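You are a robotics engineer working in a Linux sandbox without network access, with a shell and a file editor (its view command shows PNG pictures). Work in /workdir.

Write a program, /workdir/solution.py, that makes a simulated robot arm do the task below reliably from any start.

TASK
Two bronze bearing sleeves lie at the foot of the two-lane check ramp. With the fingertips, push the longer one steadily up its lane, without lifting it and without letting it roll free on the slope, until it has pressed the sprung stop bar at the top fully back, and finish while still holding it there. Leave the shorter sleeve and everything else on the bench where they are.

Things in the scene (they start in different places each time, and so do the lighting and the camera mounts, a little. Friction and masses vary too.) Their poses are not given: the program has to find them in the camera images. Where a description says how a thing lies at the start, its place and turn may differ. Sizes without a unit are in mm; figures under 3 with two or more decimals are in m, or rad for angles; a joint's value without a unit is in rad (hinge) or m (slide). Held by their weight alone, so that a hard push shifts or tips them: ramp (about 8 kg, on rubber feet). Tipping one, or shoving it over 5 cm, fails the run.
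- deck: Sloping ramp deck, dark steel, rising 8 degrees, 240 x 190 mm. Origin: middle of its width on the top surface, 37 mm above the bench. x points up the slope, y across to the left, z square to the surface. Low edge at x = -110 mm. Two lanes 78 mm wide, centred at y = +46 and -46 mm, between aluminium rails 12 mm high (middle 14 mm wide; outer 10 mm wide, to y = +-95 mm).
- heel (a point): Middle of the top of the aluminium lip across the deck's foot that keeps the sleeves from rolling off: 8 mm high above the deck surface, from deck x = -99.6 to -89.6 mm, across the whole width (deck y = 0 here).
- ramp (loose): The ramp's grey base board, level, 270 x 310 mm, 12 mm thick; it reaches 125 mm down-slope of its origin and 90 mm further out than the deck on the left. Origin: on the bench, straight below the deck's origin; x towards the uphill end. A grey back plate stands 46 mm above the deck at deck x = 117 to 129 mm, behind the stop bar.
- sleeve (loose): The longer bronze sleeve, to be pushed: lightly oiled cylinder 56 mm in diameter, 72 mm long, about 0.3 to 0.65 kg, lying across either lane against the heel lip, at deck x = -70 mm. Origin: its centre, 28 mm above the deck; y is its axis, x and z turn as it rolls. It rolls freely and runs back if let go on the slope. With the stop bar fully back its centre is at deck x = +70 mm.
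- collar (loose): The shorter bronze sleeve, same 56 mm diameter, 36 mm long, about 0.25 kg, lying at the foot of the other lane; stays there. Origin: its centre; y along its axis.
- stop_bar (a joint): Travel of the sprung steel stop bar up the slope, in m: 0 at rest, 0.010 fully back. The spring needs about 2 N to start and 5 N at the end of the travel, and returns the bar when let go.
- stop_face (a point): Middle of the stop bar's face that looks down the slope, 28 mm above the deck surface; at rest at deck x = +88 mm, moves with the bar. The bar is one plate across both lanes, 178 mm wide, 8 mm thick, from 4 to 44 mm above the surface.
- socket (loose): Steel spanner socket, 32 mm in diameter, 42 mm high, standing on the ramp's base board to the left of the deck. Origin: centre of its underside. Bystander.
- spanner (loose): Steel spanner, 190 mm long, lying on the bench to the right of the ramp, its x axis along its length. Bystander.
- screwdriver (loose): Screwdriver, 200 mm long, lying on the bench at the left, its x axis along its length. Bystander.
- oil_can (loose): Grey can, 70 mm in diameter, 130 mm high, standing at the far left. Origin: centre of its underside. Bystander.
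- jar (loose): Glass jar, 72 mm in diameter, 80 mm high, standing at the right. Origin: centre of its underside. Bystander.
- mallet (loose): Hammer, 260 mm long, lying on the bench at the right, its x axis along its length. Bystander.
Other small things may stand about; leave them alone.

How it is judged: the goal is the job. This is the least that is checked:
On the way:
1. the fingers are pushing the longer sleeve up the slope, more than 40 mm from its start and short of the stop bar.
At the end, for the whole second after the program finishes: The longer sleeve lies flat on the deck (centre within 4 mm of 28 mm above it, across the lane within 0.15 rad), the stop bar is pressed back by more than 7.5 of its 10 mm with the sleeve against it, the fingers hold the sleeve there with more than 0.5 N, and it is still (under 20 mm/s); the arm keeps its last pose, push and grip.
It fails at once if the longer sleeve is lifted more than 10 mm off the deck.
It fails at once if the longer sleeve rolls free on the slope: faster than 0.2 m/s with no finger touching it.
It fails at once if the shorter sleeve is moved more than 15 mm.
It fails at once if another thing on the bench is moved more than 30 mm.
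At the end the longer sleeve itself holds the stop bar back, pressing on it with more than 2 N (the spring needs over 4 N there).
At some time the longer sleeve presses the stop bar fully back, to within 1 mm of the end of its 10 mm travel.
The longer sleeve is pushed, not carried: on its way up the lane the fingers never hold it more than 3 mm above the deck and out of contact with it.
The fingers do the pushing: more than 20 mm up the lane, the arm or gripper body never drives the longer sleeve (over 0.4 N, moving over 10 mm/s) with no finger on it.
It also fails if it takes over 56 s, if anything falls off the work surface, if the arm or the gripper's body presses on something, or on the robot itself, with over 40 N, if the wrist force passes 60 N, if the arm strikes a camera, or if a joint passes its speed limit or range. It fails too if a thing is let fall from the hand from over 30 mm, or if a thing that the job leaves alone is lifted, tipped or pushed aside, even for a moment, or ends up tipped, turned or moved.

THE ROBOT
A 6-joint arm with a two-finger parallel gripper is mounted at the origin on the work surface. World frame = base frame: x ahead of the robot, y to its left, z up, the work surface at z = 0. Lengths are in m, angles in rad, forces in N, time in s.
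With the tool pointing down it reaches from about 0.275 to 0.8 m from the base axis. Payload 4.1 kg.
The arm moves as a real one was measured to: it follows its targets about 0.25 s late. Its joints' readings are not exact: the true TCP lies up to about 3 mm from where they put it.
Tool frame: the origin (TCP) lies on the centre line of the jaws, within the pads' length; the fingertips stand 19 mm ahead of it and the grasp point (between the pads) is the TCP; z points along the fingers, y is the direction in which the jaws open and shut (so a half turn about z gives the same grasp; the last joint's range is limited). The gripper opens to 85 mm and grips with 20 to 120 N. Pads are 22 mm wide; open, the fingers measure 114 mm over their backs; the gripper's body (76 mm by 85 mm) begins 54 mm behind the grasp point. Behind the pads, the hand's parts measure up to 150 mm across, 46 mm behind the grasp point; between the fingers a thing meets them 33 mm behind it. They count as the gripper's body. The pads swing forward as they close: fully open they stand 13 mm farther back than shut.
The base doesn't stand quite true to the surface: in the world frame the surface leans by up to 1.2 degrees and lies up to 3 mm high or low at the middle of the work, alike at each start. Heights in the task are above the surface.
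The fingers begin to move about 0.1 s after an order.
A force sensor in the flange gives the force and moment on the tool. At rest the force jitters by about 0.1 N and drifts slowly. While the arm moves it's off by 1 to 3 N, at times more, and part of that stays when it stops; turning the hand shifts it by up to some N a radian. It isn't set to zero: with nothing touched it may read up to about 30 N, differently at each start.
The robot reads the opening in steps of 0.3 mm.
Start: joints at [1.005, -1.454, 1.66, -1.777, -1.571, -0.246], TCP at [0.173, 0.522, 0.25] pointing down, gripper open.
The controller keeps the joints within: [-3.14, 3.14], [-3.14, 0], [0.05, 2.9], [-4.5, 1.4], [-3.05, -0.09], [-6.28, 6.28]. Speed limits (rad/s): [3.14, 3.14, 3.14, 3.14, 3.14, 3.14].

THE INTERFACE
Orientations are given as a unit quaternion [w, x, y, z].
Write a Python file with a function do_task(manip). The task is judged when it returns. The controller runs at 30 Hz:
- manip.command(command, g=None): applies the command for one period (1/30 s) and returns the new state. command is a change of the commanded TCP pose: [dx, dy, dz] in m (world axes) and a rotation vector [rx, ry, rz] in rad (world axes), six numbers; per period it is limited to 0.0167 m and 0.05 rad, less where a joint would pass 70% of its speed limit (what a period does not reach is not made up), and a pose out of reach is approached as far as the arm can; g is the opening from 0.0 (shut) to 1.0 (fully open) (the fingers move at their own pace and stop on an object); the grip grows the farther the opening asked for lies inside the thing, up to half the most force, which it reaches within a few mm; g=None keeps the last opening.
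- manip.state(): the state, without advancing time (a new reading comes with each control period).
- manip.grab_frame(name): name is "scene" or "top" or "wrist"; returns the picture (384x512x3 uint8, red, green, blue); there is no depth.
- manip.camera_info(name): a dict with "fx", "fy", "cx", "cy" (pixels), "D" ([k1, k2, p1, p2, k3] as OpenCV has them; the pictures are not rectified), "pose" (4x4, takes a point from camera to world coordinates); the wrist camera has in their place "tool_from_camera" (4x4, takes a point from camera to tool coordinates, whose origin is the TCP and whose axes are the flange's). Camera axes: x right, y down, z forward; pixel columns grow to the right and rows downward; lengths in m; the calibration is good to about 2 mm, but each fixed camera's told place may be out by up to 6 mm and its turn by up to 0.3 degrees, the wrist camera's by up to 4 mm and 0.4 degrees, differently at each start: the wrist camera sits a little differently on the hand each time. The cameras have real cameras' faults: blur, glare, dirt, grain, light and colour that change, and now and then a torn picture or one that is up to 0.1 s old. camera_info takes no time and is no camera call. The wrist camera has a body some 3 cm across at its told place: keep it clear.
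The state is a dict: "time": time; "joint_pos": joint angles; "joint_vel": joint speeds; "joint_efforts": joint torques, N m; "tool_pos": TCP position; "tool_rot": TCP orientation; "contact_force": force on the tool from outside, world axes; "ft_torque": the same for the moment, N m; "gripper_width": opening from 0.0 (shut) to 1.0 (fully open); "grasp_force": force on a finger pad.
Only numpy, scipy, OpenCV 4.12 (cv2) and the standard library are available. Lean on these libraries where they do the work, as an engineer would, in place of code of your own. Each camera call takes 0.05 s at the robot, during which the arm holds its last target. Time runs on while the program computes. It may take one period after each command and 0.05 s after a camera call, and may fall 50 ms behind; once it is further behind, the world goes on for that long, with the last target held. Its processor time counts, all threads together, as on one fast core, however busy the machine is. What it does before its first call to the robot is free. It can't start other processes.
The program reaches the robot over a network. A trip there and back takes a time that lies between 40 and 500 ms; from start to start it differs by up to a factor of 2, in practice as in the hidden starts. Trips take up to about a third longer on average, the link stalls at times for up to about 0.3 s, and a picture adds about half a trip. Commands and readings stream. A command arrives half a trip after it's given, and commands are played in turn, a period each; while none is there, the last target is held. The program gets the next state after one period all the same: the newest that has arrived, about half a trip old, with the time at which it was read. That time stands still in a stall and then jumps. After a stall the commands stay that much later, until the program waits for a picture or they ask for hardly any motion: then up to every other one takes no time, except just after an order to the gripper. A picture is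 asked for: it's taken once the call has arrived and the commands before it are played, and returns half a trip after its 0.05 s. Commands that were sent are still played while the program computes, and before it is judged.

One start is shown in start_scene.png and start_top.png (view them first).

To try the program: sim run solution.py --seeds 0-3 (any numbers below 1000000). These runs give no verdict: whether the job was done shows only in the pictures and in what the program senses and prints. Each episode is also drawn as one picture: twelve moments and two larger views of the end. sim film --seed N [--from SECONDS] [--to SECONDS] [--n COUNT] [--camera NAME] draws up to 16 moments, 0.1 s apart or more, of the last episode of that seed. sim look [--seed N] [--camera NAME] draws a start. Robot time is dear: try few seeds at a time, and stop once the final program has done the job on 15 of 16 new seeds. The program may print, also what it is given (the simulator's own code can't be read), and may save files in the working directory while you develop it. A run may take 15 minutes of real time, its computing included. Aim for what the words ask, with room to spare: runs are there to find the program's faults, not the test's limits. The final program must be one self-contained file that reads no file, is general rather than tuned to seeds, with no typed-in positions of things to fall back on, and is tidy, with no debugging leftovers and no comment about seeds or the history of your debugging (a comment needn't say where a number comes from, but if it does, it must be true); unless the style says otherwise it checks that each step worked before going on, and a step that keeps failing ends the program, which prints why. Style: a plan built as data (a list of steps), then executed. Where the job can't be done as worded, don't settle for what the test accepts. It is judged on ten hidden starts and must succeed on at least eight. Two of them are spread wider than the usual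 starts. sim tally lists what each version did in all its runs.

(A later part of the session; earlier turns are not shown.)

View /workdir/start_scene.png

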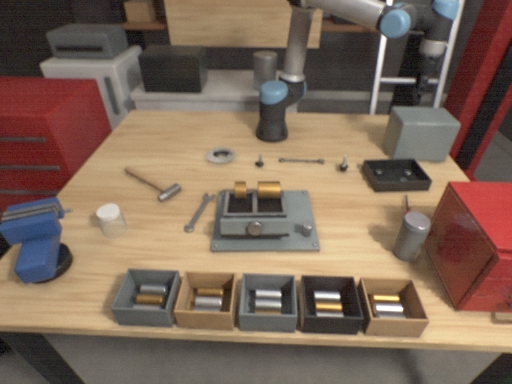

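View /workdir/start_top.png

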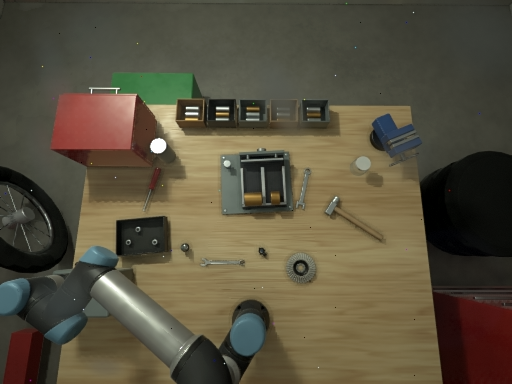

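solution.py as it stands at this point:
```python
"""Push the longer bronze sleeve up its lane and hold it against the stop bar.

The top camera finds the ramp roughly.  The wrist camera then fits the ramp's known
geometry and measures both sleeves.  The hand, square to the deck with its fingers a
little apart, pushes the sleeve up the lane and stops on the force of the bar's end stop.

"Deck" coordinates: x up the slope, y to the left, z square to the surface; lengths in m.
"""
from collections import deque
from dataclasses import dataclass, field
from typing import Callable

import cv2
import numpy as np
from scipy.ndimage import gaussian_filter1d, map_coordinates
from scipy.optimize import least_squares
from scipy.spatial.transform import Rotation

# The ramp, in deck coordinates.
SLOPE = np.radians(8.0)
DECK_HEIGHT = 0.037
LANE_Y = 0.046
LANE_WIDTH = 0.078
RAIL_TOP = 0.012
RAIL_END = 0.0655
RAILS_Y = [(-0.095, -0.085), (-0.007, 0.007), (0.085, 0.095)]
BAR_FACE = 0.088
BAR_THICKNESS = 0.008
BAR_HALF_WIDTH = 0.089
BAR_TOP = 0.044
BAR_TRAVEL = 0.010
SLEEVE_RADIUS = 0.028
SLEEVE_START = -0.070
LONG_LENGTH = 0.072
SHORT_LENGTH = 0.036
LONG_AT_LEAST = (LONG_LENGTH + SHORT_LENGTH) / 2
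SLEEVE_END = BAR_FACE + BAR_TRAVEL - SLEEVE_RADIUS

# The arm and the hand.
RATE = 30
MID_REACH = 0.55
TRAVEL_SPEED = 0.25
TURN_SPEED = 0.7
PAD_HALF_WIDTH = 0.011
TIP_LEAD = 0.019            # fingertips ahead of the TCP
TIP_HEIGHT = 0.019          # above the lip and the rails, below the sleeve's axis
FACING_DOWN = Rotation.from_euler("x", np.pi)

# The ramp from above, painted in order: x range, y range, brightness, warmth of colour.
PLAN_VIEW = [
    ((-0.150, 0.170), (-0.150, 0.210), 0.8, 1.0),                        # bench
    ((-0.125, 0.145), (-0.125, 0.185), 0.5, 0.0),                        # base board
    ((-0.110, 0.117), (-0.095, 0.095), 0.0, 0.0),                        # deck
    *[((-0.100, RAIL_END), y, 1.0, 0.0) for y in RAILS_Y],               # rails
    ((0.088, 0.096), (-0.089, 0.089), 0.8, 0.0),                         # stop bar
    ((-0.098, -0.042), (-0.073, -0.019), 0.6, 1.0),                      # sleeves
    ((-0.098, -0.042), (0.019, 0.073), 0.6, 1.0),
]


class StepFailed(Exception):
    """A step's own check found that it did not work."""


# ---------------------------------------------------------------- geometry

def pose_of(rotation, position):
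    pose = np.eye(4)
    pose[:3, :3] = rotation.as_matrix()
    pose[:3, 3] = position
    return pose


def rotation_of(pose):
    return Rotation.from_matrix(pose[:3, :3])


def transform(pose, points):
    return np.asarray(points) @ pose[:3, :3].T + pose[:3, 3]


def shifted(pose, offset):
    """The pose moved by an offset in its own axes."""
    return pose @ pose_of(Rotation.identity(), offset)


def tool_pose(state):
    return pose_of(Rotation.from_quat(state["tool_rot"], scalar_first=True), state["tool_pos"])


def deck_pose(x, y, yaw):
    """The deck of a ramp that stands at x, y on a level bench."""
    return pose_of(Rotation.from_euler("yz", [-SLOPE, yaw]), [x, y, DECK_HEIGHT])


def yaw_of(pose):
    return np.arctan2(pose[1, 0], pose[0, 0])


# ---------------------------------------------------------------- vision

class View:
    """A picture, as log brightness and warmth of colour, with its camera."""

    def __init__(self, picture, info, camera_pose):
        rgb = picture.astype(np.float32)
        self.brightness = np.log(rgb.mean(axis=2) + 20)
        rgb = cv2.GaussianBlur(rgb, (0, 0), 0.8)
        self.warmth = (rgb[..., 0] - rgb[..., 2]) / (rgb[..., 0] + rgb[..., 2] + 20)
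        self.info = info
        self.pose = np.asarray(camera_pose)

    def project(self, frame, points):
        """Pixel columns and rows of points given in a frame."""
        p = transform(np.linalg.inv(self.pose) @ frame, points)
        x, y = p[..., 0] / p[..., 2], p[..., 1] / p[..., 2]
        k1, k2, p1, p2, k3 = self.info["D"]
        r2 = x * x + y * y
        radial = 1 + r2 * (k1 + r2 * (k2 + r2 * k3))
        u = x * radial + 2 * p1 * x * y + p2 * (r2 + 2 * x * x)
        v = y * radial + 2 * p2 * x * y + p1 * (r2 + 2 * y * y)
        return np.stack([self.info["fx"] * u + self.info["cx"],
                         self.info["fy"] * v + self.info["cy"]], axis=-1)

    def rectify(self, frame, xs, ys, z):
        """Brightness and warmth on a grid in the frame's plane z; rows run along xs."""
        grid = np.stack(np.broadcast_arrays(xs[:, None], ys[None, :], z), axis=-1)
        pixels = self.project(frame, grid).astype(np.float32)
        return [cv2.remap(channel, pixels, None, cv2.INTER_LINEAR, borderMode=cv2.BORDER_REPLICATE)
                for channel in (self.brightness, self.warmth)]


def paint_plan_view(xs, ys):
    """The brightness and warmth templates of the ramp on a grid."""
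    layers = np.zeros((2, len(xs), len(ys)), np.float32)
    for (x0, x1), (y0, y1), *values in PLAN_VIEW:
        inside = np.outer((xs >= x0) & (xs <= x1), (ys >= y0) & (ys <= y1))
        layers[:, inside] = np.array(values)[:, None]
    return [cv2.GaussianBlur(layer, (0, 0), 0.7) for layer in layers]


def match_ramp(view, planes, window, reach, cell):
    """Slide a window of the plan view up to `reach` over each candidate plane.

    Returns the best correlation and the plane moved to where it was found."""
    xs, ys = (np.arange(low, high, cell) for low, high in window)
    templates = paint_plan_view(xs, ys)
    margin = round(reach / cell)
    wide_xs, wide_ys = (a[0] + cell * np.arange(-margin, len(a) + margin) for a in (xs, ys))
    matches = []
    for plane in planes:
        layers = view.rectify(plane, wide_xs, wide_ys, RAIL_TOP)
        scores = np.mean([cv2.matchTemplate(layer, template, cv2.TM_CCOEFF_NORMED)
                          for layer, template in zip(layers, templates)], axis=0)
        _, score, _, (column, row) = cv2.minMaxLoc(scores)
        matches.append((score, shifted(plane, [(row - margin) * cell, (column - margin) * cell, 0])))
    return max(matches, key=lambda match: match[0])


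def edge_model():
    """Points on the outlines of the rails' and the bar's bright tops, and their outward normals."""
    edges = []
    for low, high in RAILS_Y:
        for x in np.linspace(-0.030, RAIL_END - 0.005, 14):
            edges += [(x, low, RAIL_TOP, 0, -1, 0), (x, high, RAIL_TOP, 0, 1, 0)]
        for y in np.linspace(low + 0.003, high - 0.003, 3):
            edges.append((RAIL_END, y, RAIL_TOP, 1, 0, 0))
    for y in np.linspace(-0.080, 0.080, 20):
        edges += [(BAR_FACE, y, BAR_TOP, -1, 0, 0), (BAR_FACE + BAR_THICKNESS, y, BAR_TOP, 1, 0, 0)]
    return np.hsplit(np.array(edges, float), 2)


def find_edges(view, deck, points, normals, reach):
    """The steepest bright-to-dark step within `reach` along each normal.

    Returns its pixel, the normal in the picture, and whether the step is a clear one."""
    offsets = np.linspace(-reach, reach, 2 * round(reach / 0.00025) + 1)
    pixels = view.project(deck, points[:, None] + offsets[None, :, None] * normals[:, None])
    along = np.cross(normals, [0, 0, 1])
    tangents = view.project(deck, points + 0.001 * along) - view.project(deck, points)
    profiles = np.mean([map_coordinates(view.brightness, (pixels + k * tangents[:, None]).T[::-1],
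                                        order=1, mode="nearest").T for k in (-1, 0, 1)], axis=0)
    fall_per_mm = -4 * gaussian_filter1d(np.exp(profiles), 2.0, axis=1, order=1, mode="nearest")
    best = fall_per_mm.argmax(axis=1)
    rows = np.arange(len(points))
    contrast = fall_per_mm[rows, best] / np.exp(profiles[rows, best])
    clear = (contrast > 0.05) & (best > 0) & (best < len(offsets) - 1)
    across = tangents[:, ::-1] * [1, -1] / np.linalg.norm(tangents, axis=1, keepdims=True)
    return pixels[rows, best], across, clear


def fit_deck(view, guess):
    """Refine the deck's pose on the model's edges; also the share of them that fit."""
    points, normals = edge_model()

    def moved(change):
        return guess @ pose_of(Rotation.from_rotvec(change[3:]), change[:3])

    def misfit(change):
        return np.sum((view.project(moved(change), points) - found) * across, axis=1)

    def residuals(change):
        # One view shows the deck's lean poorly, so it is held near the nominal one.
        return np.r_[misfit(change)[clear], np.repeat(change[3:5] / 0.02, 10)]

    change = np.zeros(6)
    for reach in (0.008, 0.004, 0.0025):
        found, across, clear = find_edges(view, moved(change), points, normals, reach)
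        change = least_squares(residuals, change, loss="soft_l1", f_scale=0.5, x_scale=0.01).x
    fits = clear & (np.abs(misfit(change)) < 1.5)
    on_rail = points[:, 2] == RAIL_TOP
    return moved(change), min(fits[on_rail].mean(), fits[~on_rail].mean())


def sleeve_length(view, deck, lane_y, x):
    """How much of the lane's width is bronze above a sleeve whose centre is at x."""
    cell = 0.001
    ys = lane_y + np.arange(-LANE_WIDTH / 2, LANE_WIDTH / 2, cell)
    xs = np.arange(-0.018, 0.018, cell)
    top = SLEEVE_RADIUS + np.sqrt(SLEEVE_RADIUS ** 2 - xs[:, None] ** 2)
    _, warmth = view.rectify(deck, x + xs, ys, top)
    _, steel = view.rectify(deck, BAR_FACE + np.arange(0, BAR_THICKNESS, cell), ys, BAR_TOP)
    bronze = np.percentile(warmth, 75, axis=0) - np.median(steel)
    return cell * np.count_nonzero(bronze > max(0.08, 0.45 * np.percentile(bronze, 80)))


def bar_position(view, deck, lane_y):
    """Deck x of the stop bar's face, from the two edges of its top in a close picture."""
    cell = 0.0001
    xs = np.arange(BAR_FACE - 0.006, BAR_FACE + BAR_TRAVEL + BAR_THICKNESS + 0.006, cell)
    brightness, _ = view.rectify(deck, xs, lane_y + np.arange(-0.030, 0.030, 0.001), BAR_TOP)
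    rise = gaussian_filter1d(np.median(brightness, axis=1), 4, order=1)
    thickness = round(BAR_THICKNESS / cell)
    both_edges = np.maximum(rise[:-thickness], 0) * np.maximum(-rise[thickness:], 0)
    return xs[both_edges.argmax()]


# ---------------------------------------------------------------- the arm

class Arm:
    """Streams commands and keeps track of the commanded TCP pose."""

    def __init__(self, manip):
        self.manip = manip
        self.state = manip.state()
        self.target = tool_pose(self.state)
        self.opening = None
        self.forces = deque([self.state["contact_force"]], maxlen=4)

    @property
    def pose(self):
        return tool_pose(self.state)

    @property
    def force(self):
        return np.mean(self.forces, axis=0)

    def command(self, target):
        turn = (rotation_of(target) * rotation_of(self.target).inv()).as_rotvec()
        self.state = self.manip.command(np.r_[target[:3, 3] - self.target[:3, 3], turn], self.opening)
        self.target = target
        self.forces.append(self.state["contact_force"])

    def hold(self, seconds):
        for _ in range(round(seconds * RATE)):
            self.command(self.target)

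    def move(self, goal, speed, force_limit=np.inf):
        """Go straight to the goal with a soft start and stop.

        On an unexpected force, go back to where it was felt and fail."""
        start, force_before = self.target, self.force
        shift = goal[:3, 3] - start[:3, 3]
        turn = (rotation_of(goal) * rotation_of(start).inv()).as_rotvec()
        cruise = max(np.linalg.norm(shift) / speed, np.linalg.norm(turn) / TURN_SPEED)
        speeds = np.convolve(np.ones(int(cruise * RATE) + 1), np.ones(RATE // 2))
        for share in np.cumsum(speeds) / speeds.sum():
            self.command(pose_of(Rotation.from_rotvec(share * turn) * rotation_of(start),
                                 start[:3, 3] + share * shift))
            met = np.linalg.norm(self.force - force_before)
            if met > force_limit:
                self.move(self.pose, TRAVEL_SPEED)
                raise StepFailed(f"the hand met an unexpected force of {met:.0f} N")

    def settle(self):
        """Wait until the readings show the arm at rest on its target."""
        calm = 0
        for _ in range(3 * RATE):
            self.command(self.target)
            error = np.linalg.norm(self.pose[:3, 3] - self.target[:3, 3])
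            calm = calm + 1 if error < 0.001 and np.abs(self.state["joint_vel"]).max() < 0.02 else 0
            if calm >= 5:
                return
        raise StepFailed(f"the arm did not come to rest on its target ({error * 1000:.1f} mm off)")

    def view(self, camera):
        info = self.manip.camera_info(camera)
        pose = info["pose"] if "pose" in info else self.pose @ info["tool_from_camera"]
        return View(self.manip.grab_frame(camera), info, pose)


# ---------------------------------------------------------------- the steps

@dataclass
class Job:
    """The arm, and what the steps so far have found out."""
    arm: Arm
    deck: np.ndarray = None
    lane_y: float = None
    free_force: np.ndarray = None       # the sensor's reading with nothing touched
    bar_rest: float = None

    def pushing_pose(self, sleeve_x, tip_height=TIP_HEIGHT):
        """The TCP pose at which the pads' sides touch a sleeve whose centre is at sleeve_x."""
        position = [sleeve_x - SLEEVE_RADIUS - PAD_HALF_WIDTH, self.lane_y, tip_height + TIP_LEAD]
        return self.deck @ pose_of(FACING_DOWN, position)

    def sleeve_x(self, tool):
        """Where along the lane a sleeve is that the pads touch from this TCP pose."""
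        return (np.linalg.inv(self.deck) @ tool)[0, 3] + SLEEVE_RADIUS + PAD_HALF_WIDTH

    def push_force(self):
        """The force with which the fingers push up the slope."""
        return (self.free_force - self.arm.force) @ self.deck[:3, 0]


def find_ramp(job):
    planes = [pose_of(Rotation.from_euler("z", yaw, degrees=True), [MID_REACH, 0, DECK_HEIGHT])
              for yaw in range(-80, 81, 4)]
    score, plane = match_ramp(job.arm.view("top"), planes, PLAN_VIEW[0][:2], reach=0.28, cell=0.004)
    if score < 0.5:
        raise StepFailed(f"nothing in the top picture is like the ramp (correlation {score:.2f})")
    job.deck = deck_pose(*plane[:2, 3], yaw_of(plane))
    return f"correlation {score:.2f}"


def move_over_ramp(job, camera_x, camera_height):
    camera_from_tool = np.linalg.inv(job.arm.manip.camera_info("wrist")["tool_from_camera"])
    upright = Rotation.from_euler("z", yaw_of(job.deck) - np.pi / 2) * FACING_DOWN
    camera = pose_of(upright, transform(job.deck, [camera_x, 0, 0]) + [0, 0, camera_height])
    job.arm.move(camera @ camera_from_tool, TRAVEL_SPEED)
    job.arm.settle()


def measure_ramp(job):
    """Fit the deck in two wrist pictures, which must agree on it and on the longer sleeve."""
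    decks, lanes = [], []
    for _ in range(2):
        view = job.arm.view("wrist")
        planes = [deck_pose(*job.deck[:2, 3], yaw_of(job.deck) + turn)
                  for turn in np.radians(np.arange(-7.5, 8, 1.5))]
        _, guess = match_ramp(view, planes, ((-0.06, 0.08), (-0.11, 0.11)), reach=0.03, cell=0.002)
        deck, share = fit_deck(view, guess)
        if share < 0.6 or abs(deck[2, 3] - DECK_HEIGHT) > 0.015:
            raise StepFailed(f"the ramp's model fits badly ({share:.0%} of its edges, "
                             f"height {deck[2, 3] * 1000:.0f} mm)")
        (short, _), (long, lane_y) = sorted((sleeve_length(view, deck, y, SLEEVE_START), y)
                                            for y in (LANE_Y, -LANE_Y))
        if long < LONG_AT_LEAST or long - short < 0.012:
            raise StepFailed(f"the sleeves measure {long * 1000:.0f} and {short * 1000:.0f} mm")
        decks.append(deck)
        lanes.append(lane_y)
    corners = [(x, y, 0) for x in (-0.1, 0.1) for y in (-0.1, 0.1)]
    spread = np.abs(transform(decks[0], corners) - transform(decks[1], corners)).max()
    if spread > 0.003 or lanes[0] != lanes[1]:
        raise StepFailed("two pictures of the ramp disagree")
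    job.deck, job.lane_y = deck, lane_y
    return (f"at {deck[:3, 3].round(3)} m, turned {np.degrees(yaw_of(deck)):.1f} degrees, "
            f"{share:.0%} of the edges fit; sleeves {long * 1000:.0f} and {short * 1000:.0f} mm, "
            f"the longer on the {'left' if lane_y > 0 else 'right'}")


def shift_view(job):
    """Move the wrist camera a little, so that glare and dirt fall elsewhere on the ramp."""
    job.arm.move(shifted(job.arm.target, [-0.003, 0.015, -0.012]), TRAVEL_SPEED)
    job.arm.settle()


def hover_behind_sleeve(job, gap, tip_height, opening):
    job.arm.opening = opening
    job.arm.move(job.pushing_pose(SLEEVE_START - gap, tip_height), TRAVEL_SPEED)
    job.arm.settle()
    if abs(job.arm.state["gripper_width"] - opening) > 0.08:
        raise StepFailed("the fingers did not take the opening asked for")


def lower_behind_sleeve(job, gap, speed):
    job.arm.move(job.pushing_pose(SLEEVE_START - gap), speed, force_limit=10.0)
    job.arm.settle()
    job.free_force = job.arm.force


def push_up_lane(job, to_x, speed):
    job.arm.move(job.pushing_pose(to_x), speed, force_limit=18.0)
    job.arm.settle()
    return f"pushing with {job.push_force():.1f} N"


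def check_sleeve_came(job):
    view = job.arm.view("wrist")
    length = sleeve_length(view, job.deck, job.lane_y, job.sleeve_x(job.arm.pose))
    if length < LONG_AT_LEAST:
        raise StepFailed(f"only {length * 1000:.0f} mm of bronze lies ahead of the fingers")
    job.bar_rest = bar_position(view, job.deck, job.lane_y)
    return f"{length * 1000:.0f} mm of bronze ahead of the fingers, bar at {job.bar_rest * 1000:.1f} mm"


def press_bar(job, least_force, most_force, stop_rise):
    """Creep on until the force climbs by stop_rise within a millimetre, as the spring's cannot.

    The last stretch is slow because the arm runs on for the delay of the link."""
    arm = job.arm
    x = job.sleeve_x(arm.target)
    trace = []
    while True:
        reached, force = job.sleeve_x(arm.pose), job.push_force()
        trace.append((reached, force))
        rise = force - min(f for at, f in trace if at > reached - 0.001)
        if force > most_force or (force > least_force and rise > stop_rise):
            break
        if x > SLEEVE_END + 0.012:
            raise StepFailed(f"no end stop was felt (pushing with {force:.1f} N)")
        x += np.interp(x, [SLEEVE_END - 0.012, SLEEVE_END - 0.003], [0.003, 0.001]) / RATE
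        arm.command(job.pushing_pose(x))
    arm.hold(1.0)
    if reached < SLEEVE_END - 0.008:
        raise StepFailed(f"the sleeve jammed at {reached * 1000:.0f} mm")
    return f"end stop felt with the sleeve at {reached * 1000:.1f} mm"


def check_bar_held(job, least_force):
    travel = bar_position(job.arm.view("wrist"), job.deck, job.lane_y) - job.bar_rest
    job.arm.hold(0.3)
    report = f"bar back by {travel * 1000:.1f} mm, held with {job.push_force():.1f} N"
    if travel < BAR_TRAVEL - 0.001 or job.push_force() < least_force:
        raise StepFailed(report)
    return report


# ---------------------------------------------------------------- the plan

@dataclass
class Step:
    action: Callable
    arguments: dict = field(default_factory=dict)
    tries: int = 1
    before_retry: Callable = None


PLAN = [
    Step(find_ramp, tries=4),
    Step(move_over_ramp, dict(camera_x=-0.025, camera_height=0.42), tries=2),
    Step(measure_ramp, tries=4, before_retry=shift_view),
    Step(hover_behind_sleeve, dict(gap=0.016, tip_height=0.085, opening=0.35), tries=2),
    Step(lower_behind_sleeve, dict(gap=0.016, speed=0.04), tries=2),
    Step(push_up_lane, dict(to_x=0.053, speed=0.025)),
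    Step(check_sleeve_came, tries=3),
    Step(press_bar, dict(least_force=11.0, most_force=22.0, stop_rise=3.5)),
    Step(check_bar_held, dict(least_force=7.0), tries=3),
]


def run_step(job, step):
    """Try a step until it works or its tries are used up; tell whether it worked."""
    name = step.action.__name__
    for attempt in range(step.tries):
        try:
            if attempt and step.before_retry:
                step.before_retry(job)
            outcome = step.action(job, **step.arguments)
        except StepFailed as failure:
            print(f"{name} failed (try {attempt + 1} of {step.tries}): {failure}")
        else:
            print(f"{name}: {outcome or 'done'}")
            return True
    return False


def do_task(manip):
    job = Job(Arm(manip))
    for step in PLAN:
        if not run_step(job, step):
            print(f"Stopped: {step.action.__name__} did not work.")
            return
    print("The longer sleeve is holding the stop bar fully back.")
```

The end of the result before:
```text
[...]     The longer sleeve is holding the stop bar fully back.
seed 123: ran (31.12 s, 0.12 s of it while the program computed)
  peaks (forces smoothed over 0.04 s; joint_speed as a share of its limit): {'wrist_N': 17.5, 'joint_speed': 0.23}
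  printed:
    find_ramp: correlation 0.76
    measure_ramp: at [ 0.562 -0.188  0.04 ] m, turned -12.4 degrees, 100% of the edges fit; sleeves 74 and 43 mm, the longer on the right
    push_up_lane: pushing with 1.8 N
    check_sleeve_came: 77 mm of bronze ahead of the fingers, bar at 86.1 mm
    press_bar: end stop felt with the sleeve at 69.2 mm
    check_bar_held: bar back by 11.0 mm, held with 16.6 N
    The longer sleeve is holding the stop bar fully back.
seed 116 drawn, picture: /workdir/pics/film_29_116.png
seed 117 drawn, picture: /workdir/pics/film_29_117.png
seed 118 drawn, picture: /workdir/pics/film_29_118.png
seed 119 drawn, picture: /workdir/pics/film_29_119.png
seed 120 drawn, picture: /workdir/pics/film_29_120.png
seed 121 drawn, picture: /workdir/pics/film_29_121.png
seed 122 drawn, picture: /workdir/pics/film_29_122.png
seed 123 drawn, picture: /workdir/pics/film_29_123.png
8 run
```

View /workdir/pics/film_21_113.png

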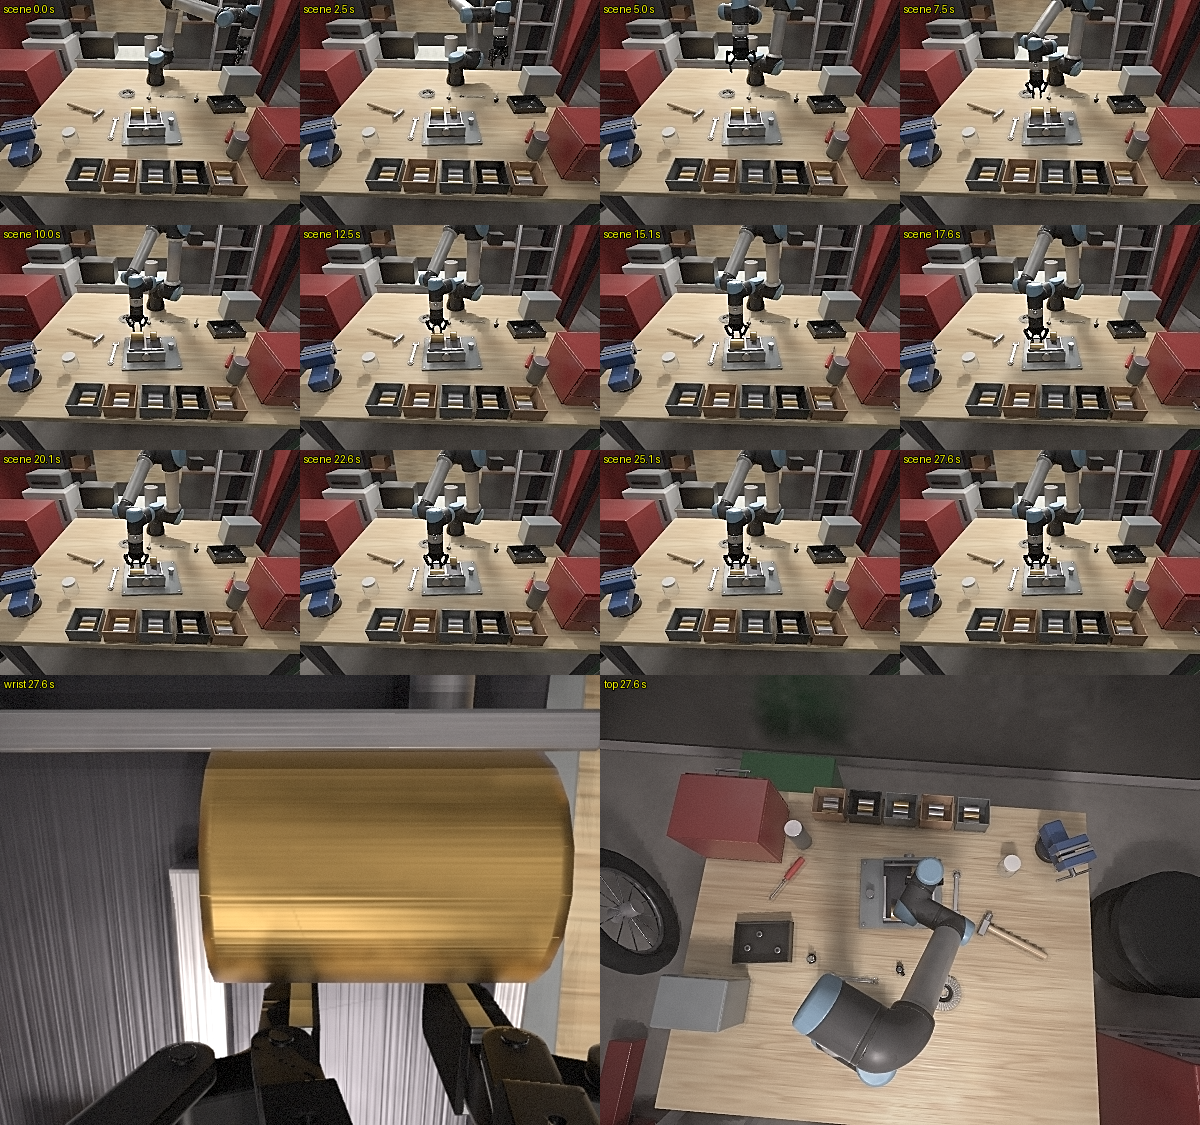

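```bash
cd /workdir; sim film --seed 118 --from 5 --to 13 --n 4 --camera wrist | awk '{print $2}' | xargs -I{} cp {} f.png; python3 -c "
import cv2,numpy as np,glob
ims=[]
for s in range(108,124):
    im=cv2.imread(glob.glob(f'pics/film_*_{s}.png')[0]); a=cv2.resize(im[675:,:600],(267,200)); b=cv2.resize(im[450+60:450+160,900+100:900+200],(200,200)); ims.append(np.hstack([a,b]))
cv2.imwrite('m.png',np.vstack([np.hstack(ims[i:i+4]) for i in range(0,16,4)]))"; sim tally
```

View /workdir/f.png

View /workdir/m.png

```text
version 1, probe0.py: 1 runs, on seeds 1; peak wrist force 0 N, highest fall 0 mm, largest shift of a thing to be left alone 0 mm
version 2, probe1.py: 6 runs, on seeds 1-6; peak wrist force 1 N, highest fall 0 mm, largest shift of a thing to be left alone 0 mm
version 3, dbg.py: 2 runs, on seeds 1-2; peak wrist force 20 N, highest fall 0 mm, largest shift of a thing to be left alone 0 mm
version 4, dbg.py: 4 runs, on seeds 3-6; peak wrist force 18 N, highest fall 0 mm, largest shift of a thing to be left alone 0 mm
version 5, solution.py as it stands: 16 runs, on seeds 108-123; peak wrist force 20 N, highest fall 0 mm, largest shift of a thing to be left alone 0 mm
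```

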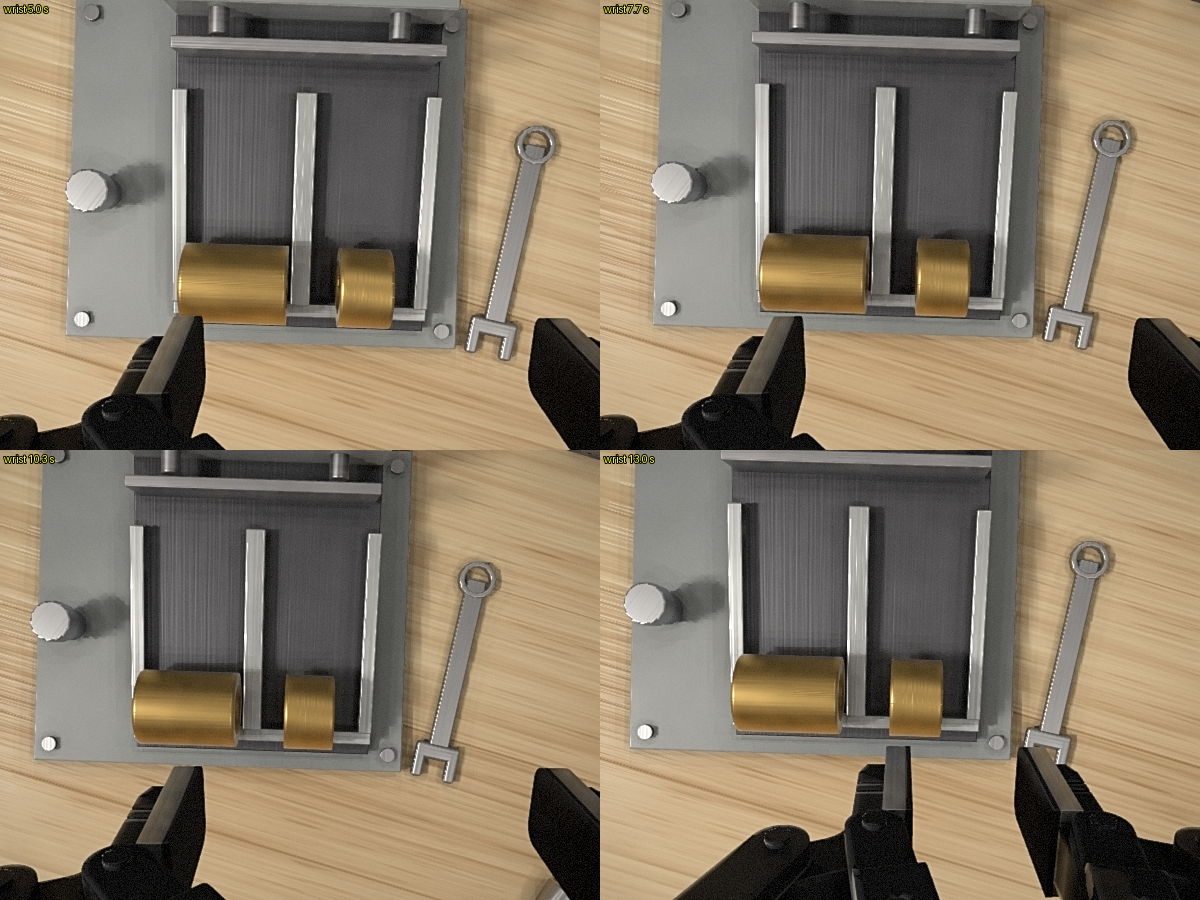

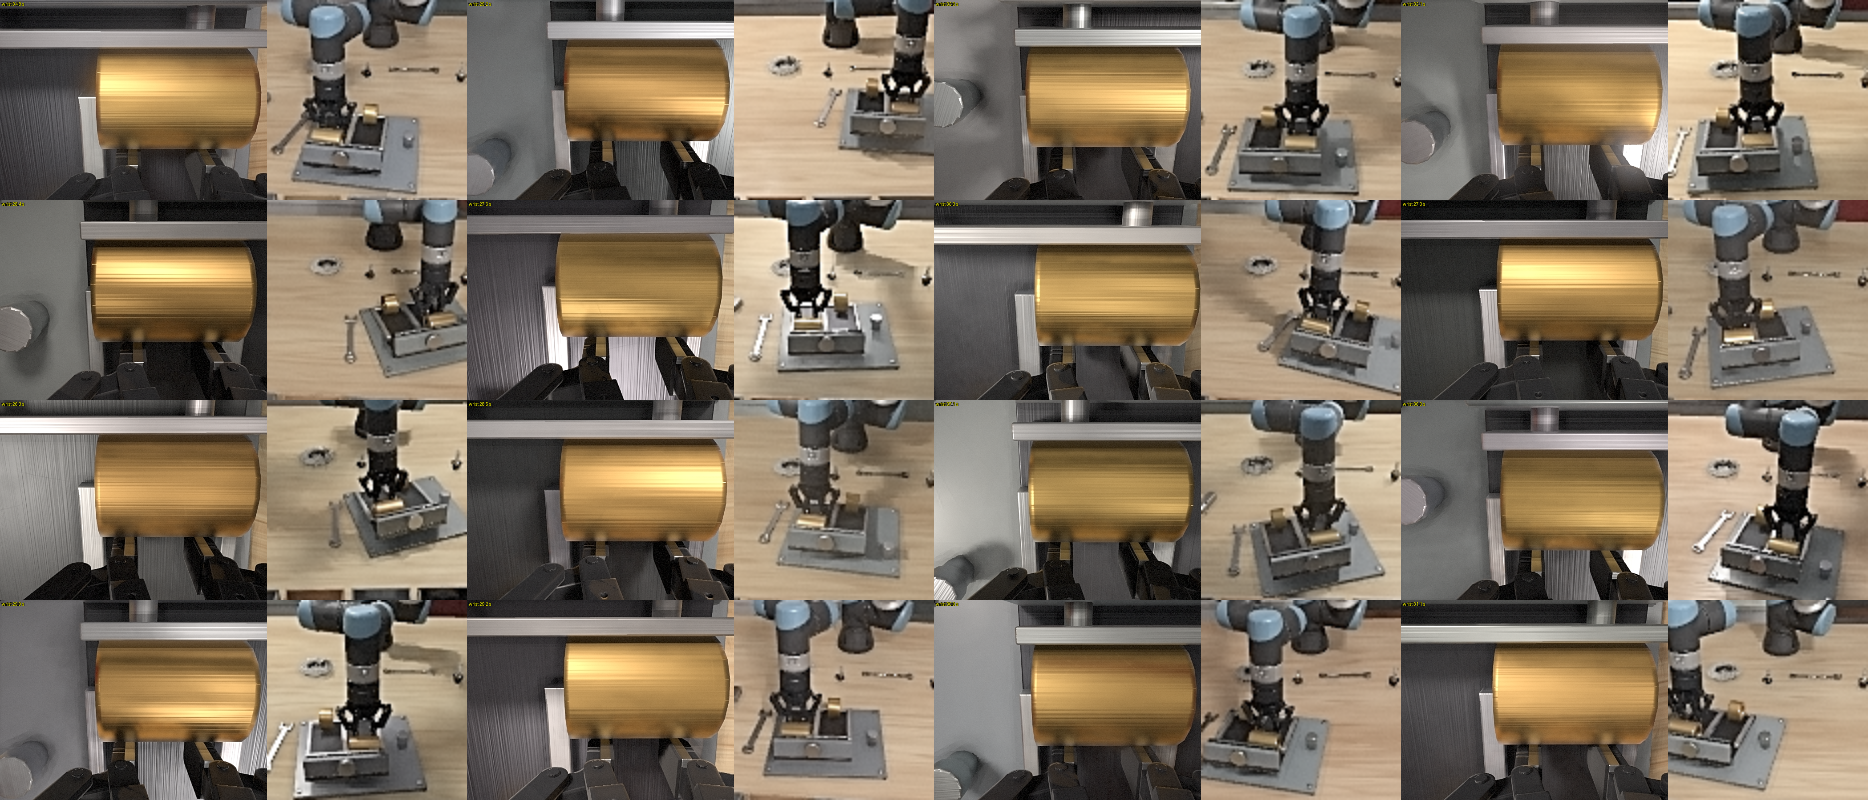

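```bash
cd /workdir; cat solution.py > dbg.py; echo "PLAN=PLAN[:3]" >> dbg.py; cat logtail.py >> dbg.py; sim run dbg.py --seeds 118 | grep -v done;  cat > t4.py <<'E'
import pickle,glob,os
from solution import *
fs=sorted(glob.glob('data/r*'),key=os.path.getmtime); out=[]
for f in fs:
    L=pickle.load(open(f,'rb')); d=L['deck']
    for n,im,i,s in L['f']:
        if n!='wrist' or s['tool_pos'][2]<.2: continue
        v=View(im,i,tool_pose(s)@i['tool_from_camera'])
        planes=[deck_pose(*d[:2,3],yaw_of(d)+t+.01) for t in np.radians(np.arange(-7.5,8,1.5))]
        sc,g=match_ramp(v,planes,((-0.06, 0.08), (-0.11, 0.11)), reach=0.03, cell=0.002)
        e,q=fit_deck(v,g); print(f,'%.2f %.2f'%(sc,q),(transform(np.linalg.inv(d),[g[:3,3],e[:3,3]])*1e3).round(1).ravel())
        if f==fs[-1]:
            o=im[...,::-1].copy()
            for u in v.project(e,edge_model()[0]): cv2.circle(o,tuple(u.round().astype(int)),1,(0,0,255),-1)
            out.append(o)
cv2.imwrite('m.png',np.hstack([out[0],out[len(out)//2],out[-1]]))
E
python3 t4.py
```

View /workdir/m.png

```text
seed 118: ran (11.66 s, 0.28 s of it while the program computed)
  peaks (forces smoothed over 0.04 s; joint_speed as a share of its limit): {'wrist_N': 0.61, 'joint_speed': 0.2}
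  printed:
    find_ramp: correlation 0.75
    measure_ramp failed (try 1 of 4): the ramp's model fits badly (18% of its edges, height 36 mm)
    measure_ramp failed (try 2 of 4): the ramp's model fits badly (22% of its edges, height 36 mm)
    measure_ramp: at [ 0.617 -0.038  0.038] m, turned 14.1 degrees, 100% of the edges fit; sleeves 71 and 38 mm, the longer on the left
    The longer sleeve is holding the stop bar fully back.
    data/r_0.2808.pkl
seed 118 drawn, picture: /workdir/pics/film_30_118.png
1 run
data/r_0.2588.pkl 0.69 1.00 [-4.3 -0.  -1.9  0.2 -0.3  0. ]
data/r_0.2588.pkl 0.69 1.00 [-4.3 -0.  -1.9  0.1 -0.3  0. ]
data/r_0.2566.pkl 0.80 1.00 [-2.  -0.  -0.2  0.3 -0.2 -0. ]
data/r_0.2566.pkl 0.80 1.00 [-2.  -0.  -0.2  0.3 -0.2 -0. ]
data/r_0.2624.pkl 0.77 1.00 [-2.1  0.  -0.9  0.4 -0.3  0.1]
data/r_0.2624.pkl 0.77 1.00 [-2.1  0.  -0.9  0.3 -0.3  0.1]
data/r_0.2741.pkl 0.78 1.00 [-1.9  0.   1.   0.2 -0.2  0.1]
data/r_0.2741.pkl 0.78 1.00 [-3.9  0.1  1.   0.2 -0.2  0.1]
data/r_0.2545.pkl 0.78 1.00 [-4.6 -0.  -4.   0.2 -0.3 -0.1]
data/r_0.2545.pkl 0.79 1.00 [-4.6 -0.  -4.   0.2 -0.3 -0. ]
data/r_0.2858.pkl 0.78 1.00 [-2.3 -0.  -2.4  0.2 -0.2  0. ]
data/r_0.2858.pkl 0.78 1.00 [-2.3 -0.  -2.4  0.2 -0.2  0. ]
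data/r_0.2808.pkl 0.68 0.17 [-18.1  -0.2  -0.8 -13.9   0.1  -0.3]
data/r_0.2808.pkl 0.68 1.00 [-8.1  0.1 -0.8 -0.3 -0.   0.1]
data/r_0.2808.pkl 0.71 1.00 [-4.1  0.1 -0.8 -0.1 -0.2  0.2]
data/r_0.2808.pkl 0.71 1.00 [-6.1  0.1 -0.8 -0.1 -0.2  0.1]
```

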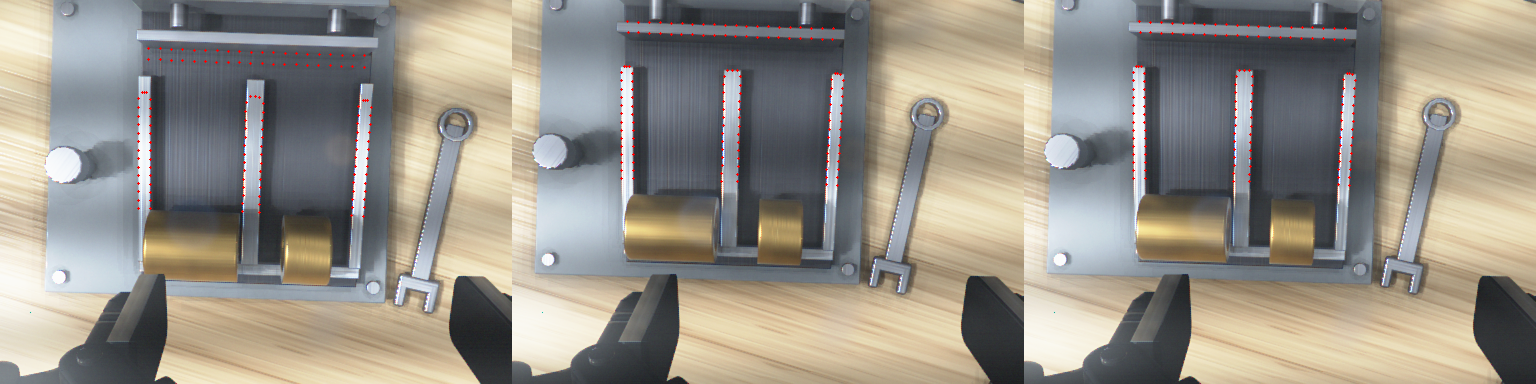

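```bash
cd /workdir; python3 - <<'E'
s=open('solution.py').read()
def rep(a,b):
    global s
    assert s.count(a)==1,a
    s=s.replace(a,b)
rep('''def sleeve_length(''','''def locate_deck(view, rough):
    """The deck's pose in a wrist picture, given a rough one; also the share of edges that fit."""
    planes = [deck_pose(*rough[:2, 3], yaw_of(rough) + turn)
              for turn in np.radians(np.arange(-7.5, 8, 1.5))]
    _, guess = match_ramp(view, planes, ((-0.11, 0.08), (-0.11, 0.11)), reach=0.03, cell=0.002)
    # Long parallel rails fix the place along the lanes loosely, so fit from several starts.
    fits = [fit_deck(view, shifted(guess, [dx, 0, 0])) for dx in (0, 0.01, -0.01, 0.02, -0.02)]
    return max(fits, key=lambda fit: fit[1])


def sleeve_length(''')
rep('''        planes = [deck_pose(*job.deck[:2, 3], yaw_of(job.deck) + turn)
                  for turn in np.radians(np.arange(-7.5, 8, 1.5))]
        _, guess = match_ramp(view, planes, ((-0.06, 0.08), (-0.11, 0.11)), reach=0.03, cell=0.002)
        deck, share = fit_deck(view, guess)
''','''        deck, share = locate_deck(view, job.deck)
''')
rep("BAR_FACE - 0.006, BAR_FACE","BAR_FACE - 0.009, BAR_FACE")
open('solution.py','w').write(s)
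E
cat > t5.py <<'E'
import pickle,glob,os,time
from solution import *
rng=np.random.default_rng(0)
for f in sorted(glob.glob('data/r*'),key=os.path.getmtime):
    L=pickle.load(open(f,'rb')); d=L['deck']; V=[]
    for n,im,i,s in L['f']:
        if n!='wrist': continue
        v=View(im,i,tool_pose(s)@i['tool_from_camera'])
        if s['tool_pos'][2]<.2: V.append(round(bar_position(v,d,L['lane'])*1e3,1)); continue
        E=[];Q=[];G=[];t=time.time()
        for k in range(6):
            r=deck_pose(*(d[:2,3]+rng.uniform(-.018,.018,2)),yaw_of(d)+rng.uniform(-.08,.08))
            e,q=locate_deck(v,r); E.append(np.linalg.norm(e[:3,3]-d[:3,3])*1e3); Q.append(q)
        t=(time.time()-t)/6
        g=match_ramp(v,[deck_pose(*d[:2,3],yaw_of(d))],((-0.11, 0.08), (-0.11, 0.11)),.03,.002)[1]
        print(f,'err %.1f share %.2f guess x %.1f t %.2f'%(max(E),min(Q),transform(np.linalg.inv(d),g[:3,3])[0]*1e3,t))
    print(V)
E
python3 t5.py
```

```text
data/r_0.2588.pkl err 0.4 share 1.00 guess x -6.3 t 0.36
data/r_0.2588.pkl err 0.4 share 1.00 guess x -6.3 t 0.33
[np.float64(87.4), np.float64(98.2)]
data/r_0.2566.pkl err 0.4 share 1.00 guess x -4.0 t 0.36
data/r_0.2566.pkl err 0.4 share 1.00 guess x -4.0 t 0.34
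[np.float64(87.1), np.float64(97.5)]
data/r_0.2624.pkl err 0.5 share 1.00 guess x -4.1 t 0.35
data/r_0.2624.pkl err 0.5 share 1.00 guess x -4.1 t 0.34
[np.float64(85.9), np.float64(96.3)]
data/r_0.2741.pkl err 0.4 share 1.00 guess x -3.9 t 0.34
data/r_0.2741.pkl err 0.3 share 1.00 guess x -3.9 t 0.40
[np.float64(86.4), np.float64(96.9)]
data/r_0.2545.pkl err 0.4 share 1.00 guess x -6.6 t 0.28
data/r_0.2545.pkl err 0.3 share 1.00 guess x -6.6 t 0.27
[np.float64(87.2), np.float64(97.8)]
data/r_0.2858.pkl err 0.3 share 1.00 guess x -4.3 t 0.29
data/r_0.2858.pkl err 0.3 share 1.00 guess x -4.3 t 0.29
[np.float64(87.4), np.float64(97.9)]
data/r_0.2808.pkl err 0.5 share 1.00 guess x -6.1 t 0.34
data/r_0.2808.pkl err 0.3 share 1.00 guess x -4.1 t 0.27
data/r_0.2808.pkl err 0.2 share 1.00 guess x -4.1 t 0.27
data/r_0.2808.pkl err 0.2 share 1.00 guess x -4.1 t 0.26
[]
```

```bash
cd /workdir; sim run solution.py --seeds 200-207 > v1.txt; grep -E 'ran|peaks|fail|Stopped|measure_ramp|press_bar|check_bar' v1.txt | sed 's/(forces.*limit)//'
```

```text
seed 200: ran (29.22 s, 0.32 s of it while the program computed)
  peaks : {'wrist_N': 18.3, 'joint_speed': 0.21}
    measure_ramp: at [ 0.566 -0.062  0.037] m, turned -12.5 degrees, 100% of the edges fit; sleeves 73 and 36 mm, the longer on the left
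    press_bar: end stop felt with the sleeve at 67.3 mm
    check_bar_held: bar back by 10.6 mm, held with 16.8 N
seed 201: ran (30.56 s, 0.32 s of it while the program computed)
  peaks : {'wrist_N': 16.67, 'joint_speed': 0.21}
    measure_ramp: at [0.533 0.037 0.037] m, turned 2.5 degrees, 100% of the edges fit; sleeves 75 and 42 mm, the longer on the left
    press_bar: end stop felt with the sleeve at 68.3 mm
    check_bar_held: bar back by 10.9 mm, held with 16.0 N
seed 202: ran (34.33 s, 0.29 s of it while the program computed)
  peaks : {'wrist_N': 18.59, 'joint_speed': 0.27}
    measure_ramp: at [ 0.483 -0.187  0.036] m, turned -18.8 degrees, 100% of the edges fit; sleeves 73 and 40 mm, the longer on the right
    press_bar: end stop felt with the sleeve at 72.1 mm
    check_bar_held: bar back by 11.5 mm, held with 16.7 N
seed 203: ran (30.98 s, 0.32 s of it while the program computed)
  peaks : {'wrist_N': 17.32, 'joint_speed': 0.21}
    measure_ramp: at [ 0.608 -0.143  0.035] m, turned -10.9 degrees, 100% of the edges fit; sleeves 73 and 40 mm, the longer on the left
    press_bar: end stop felt with the sleeve at 68.3 mm
    check_bar_held: bar back by 10.9 mm, held with 15.7 N
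seed 204: ran (30.94 s, 0.29 s of it while the program computed)
  peaks : {'wrist_N': 18.73, 'joint_speed': 0.16}
    measure_ramp: at [0.588 0.133 0.036] m, turned -10.8 degrees, 100% of the edges fit; sleeves 74 and 40 mm, the longer on the left
    press_bar: end stop felt with the sleeve at 69.5 mm
    check_bar_held: bar back by 10.8 mm, held with 16.9 N
seed 205: ran (28.57 s, 0.31 s of it while the program computed)
  peaks : {'wrist_N': 17.28, 'joint_speed': 0.22}
    measure_ramp: at [ 0.539 -0.056  0.04 ] m, turned -12.5 degrees, 100% of the edges fit; sleeves 73 and 39 mm, the longer on the left
    press_bar: end stop felt with the sleeve at 65.3 mm
    check_bar_held: bar back by 10.8 mm, held with 15.9 N
seed 206: ran (31.01 s, 0.21 s of it while the program computed)
  peaks : {'wrist_N': 20.11, 'joint_speed': 0.19}
    measure_ramp: at [ 0.632 -0.021  0.038] m, turned -7.0 degrees, 100% of the edges fit; sleeves 72 and 39 mm, the longer on the right
    press_bar: end stop felt with the sleeve at 67.3 mm
    check_bar_held: bar back by 10.9 mm, held with 18.4 N
seed 207: ran (26.83 s, 0.22 s of it while the program computed)
  peaks : {'wrist_N': 17.0, 'joint_speed': 0.21}
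    measure_ramp: at [ 0.615 -0.064  0.04 ] m, turned 2.1 degrees, 100% of the edges fit; sleeves 73 and 40 mm, the longer on the right
    press_bar: end stop felt with the sleeve at 65.5 mm
    check_bar_held: bar back by 10.7 mm, held with 16.0 N
```

```bash
cd /workdir; sim run solution.py --seeds 208-215 > v2.txt; grep -E ': ran|peaks|fail|Stopped|measure_ramp|press_bar|check_bar' v2.txt | sed 's/(forces.*limit)//'; grep -c "fully back" v1.txt v2.txt; sim tally | tail -2; python3 -c "
import cv2,numpy as np,glob
ims=[]
for s in range(200,216):
    im=cv2.imread(glob.glob(f'pics/film_*_{s}.png')[0]); a=cv2.resize(im[675:,:600],(267,200)); b=cv2.resize(im[450+50:450+170,900+90:900+210],(200,200)); ims.append(np.hstack([a,b]))
cv2.imwrite('m.png',np.vstack([np.hstack(ims[i:i+4]) for i in range(0,16,4)]))"; grep -n -i -E "seed|pickle|open\(|debug" solution.py
```

View /workdir/m.png

```text
seed 208: ran (30.09 s, 0.14 s of it while the program computed)
  peaks : {'wrist_N': 17.33, 'joint_speed': 0.18}
    measure_ramp: at [0.597 0.104 0.041] m, turned 1.0 degrees, 100% of the edges fit; sleeves 74 and 40 mm, the longer on the right
    press_bar: end stop felt with the sleeve at 67.8 mm
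    check_bar_held: bar back by 10.9 mm, held with 16.3 N
seed 209: ran (32.57 s, 0.15 s of it while the program computed)
  peaks : {'wrist_N': 17.93, 'joint_speed': 0.16}
    measure_ramp: at [0.545 0.132 0.039] m, turned -19.0 degrees, 100% of the edges fit; sleeves 72 and 40 mm, the longer on the right
    press_bar: end stop felt with the sleeve at 69.2 mm
    check_bar_held: bar back by 10.8 mm, held with 16.6 N
seed 210: ran (32.52 s, 0.18 s of it while the program computed)
  peaks : {'wrist_N': 16.6, 'joint_speed': 0.17}
    measure_ramp: at [0.617 0.113 0.038] m, turned 4.1 degrees, 100% of the edges fit; sleeves 74 and 40 mm, the longer on the right
    press_bar: end stop felt with the sleeve at 70.0 mm
    check_bar_held: bar back by 10.8 mm, held with 15.9 N
seed 211: ran (29.94 s, 0.18 s of it while the program computed)
  peaks : {'wrist_N': 18.39, 'joint_speed': 0.23}
    measure_ramp: at [ 0.551 -0.154  0.039] m, turned -4.3 degrees, 100% of the edges fit; sleeves 73 and 39 mm, the longer on the left
    press_bar: end stop felt with the sleeve at 66.7 mm
    check_bar_held: bar back by 10.7 mm, held with 16.9 N
seed 212: ran (37.38 s, 0.23 s of it while the program computed)
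  peaks : {'wrist_N': 15.95, 'joint_speed': 0.19}
    measure_ramp: at [0.616 0.001 0.039] m, turned 10.5 degrees, 100% of the edges fit; sleeves 74 and 41 mm, the longer on the right
    press_bar: end stop felt with the sleeve at 74.4 mm
    check_bar_held: bar back by 10.4 mm, held with 15.7 N
seed 213: ran (33.63 s, 0.22 s of it while the program computed)
  peaks : {'wrist_N': 17.81, 'joint_speed': 0.22}
    measure_ramp: at [ 0.615 -0.16   0.039] m, turned 10.4 degrees, 100% of the edges fit; sleeves 74 and 38 mm, the longer on the right
    press_bar: end stop felt with the sleeve at 69.4 mm
    check_bar_held: bar back by 10.9 mm, held with 16.9 N
seed 214: ran (30.26 s, 0.24 s of it while the program computed)
  peaks : {'wrist_N': 17.26, 'joint_speed': 0.24}
    measure_ramp: at [ 0.521 -0.044  0.038] m, turned 14.6 degrees, 100% of the edges fit; sleeves 73 and 48 mm, the longer on the right
    press_bar: end stop felt with the sleeve at 68.8 mm
    check_bar_held: bar back by 10.7 mm, held with 16.1 N
seed 215: ran (30.86 s, 0.19 s of it while the program computed)
  peaks : {'wrist_N': 17.97, 'joint_speed': 0.22}
    measure_ramp: at [ 0.56  -0.047  0.037] m, turned 12.9 degrees, 100% of the edges fit; sleeves 73 and 40 mm, the longer on the left
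    press_bar: end stop felt with the sleeve at 68.5 mm
    check_bar_held: bar back by 10.8 mm, held with 16.8 N
v1.txt:8
v2.txt:8
version 6, dbg.py: 1 runs, on seeds 118; peak wrist force 1 N, highest fall 0 mm, largest shift of a thing to be left alone 0 mm
version 7, solution.py as it stands: 16 runs, on seeds 200-215; peak wrist force 20 N, highest fall 0 mm, largest shift of a thing to be left alone 0 mm
```

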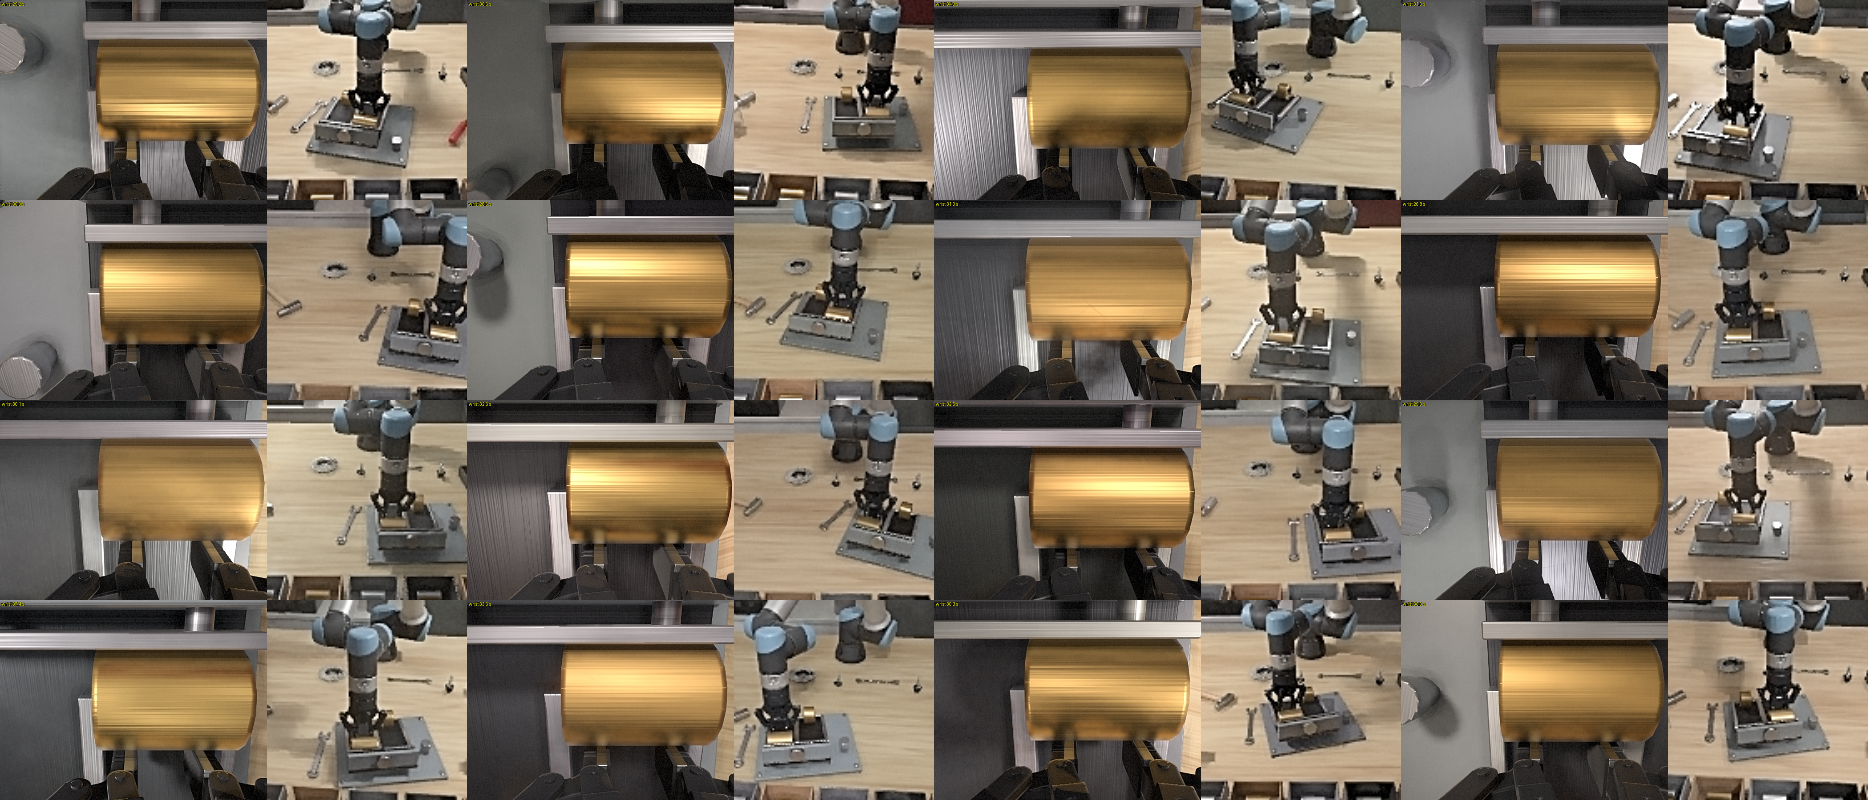

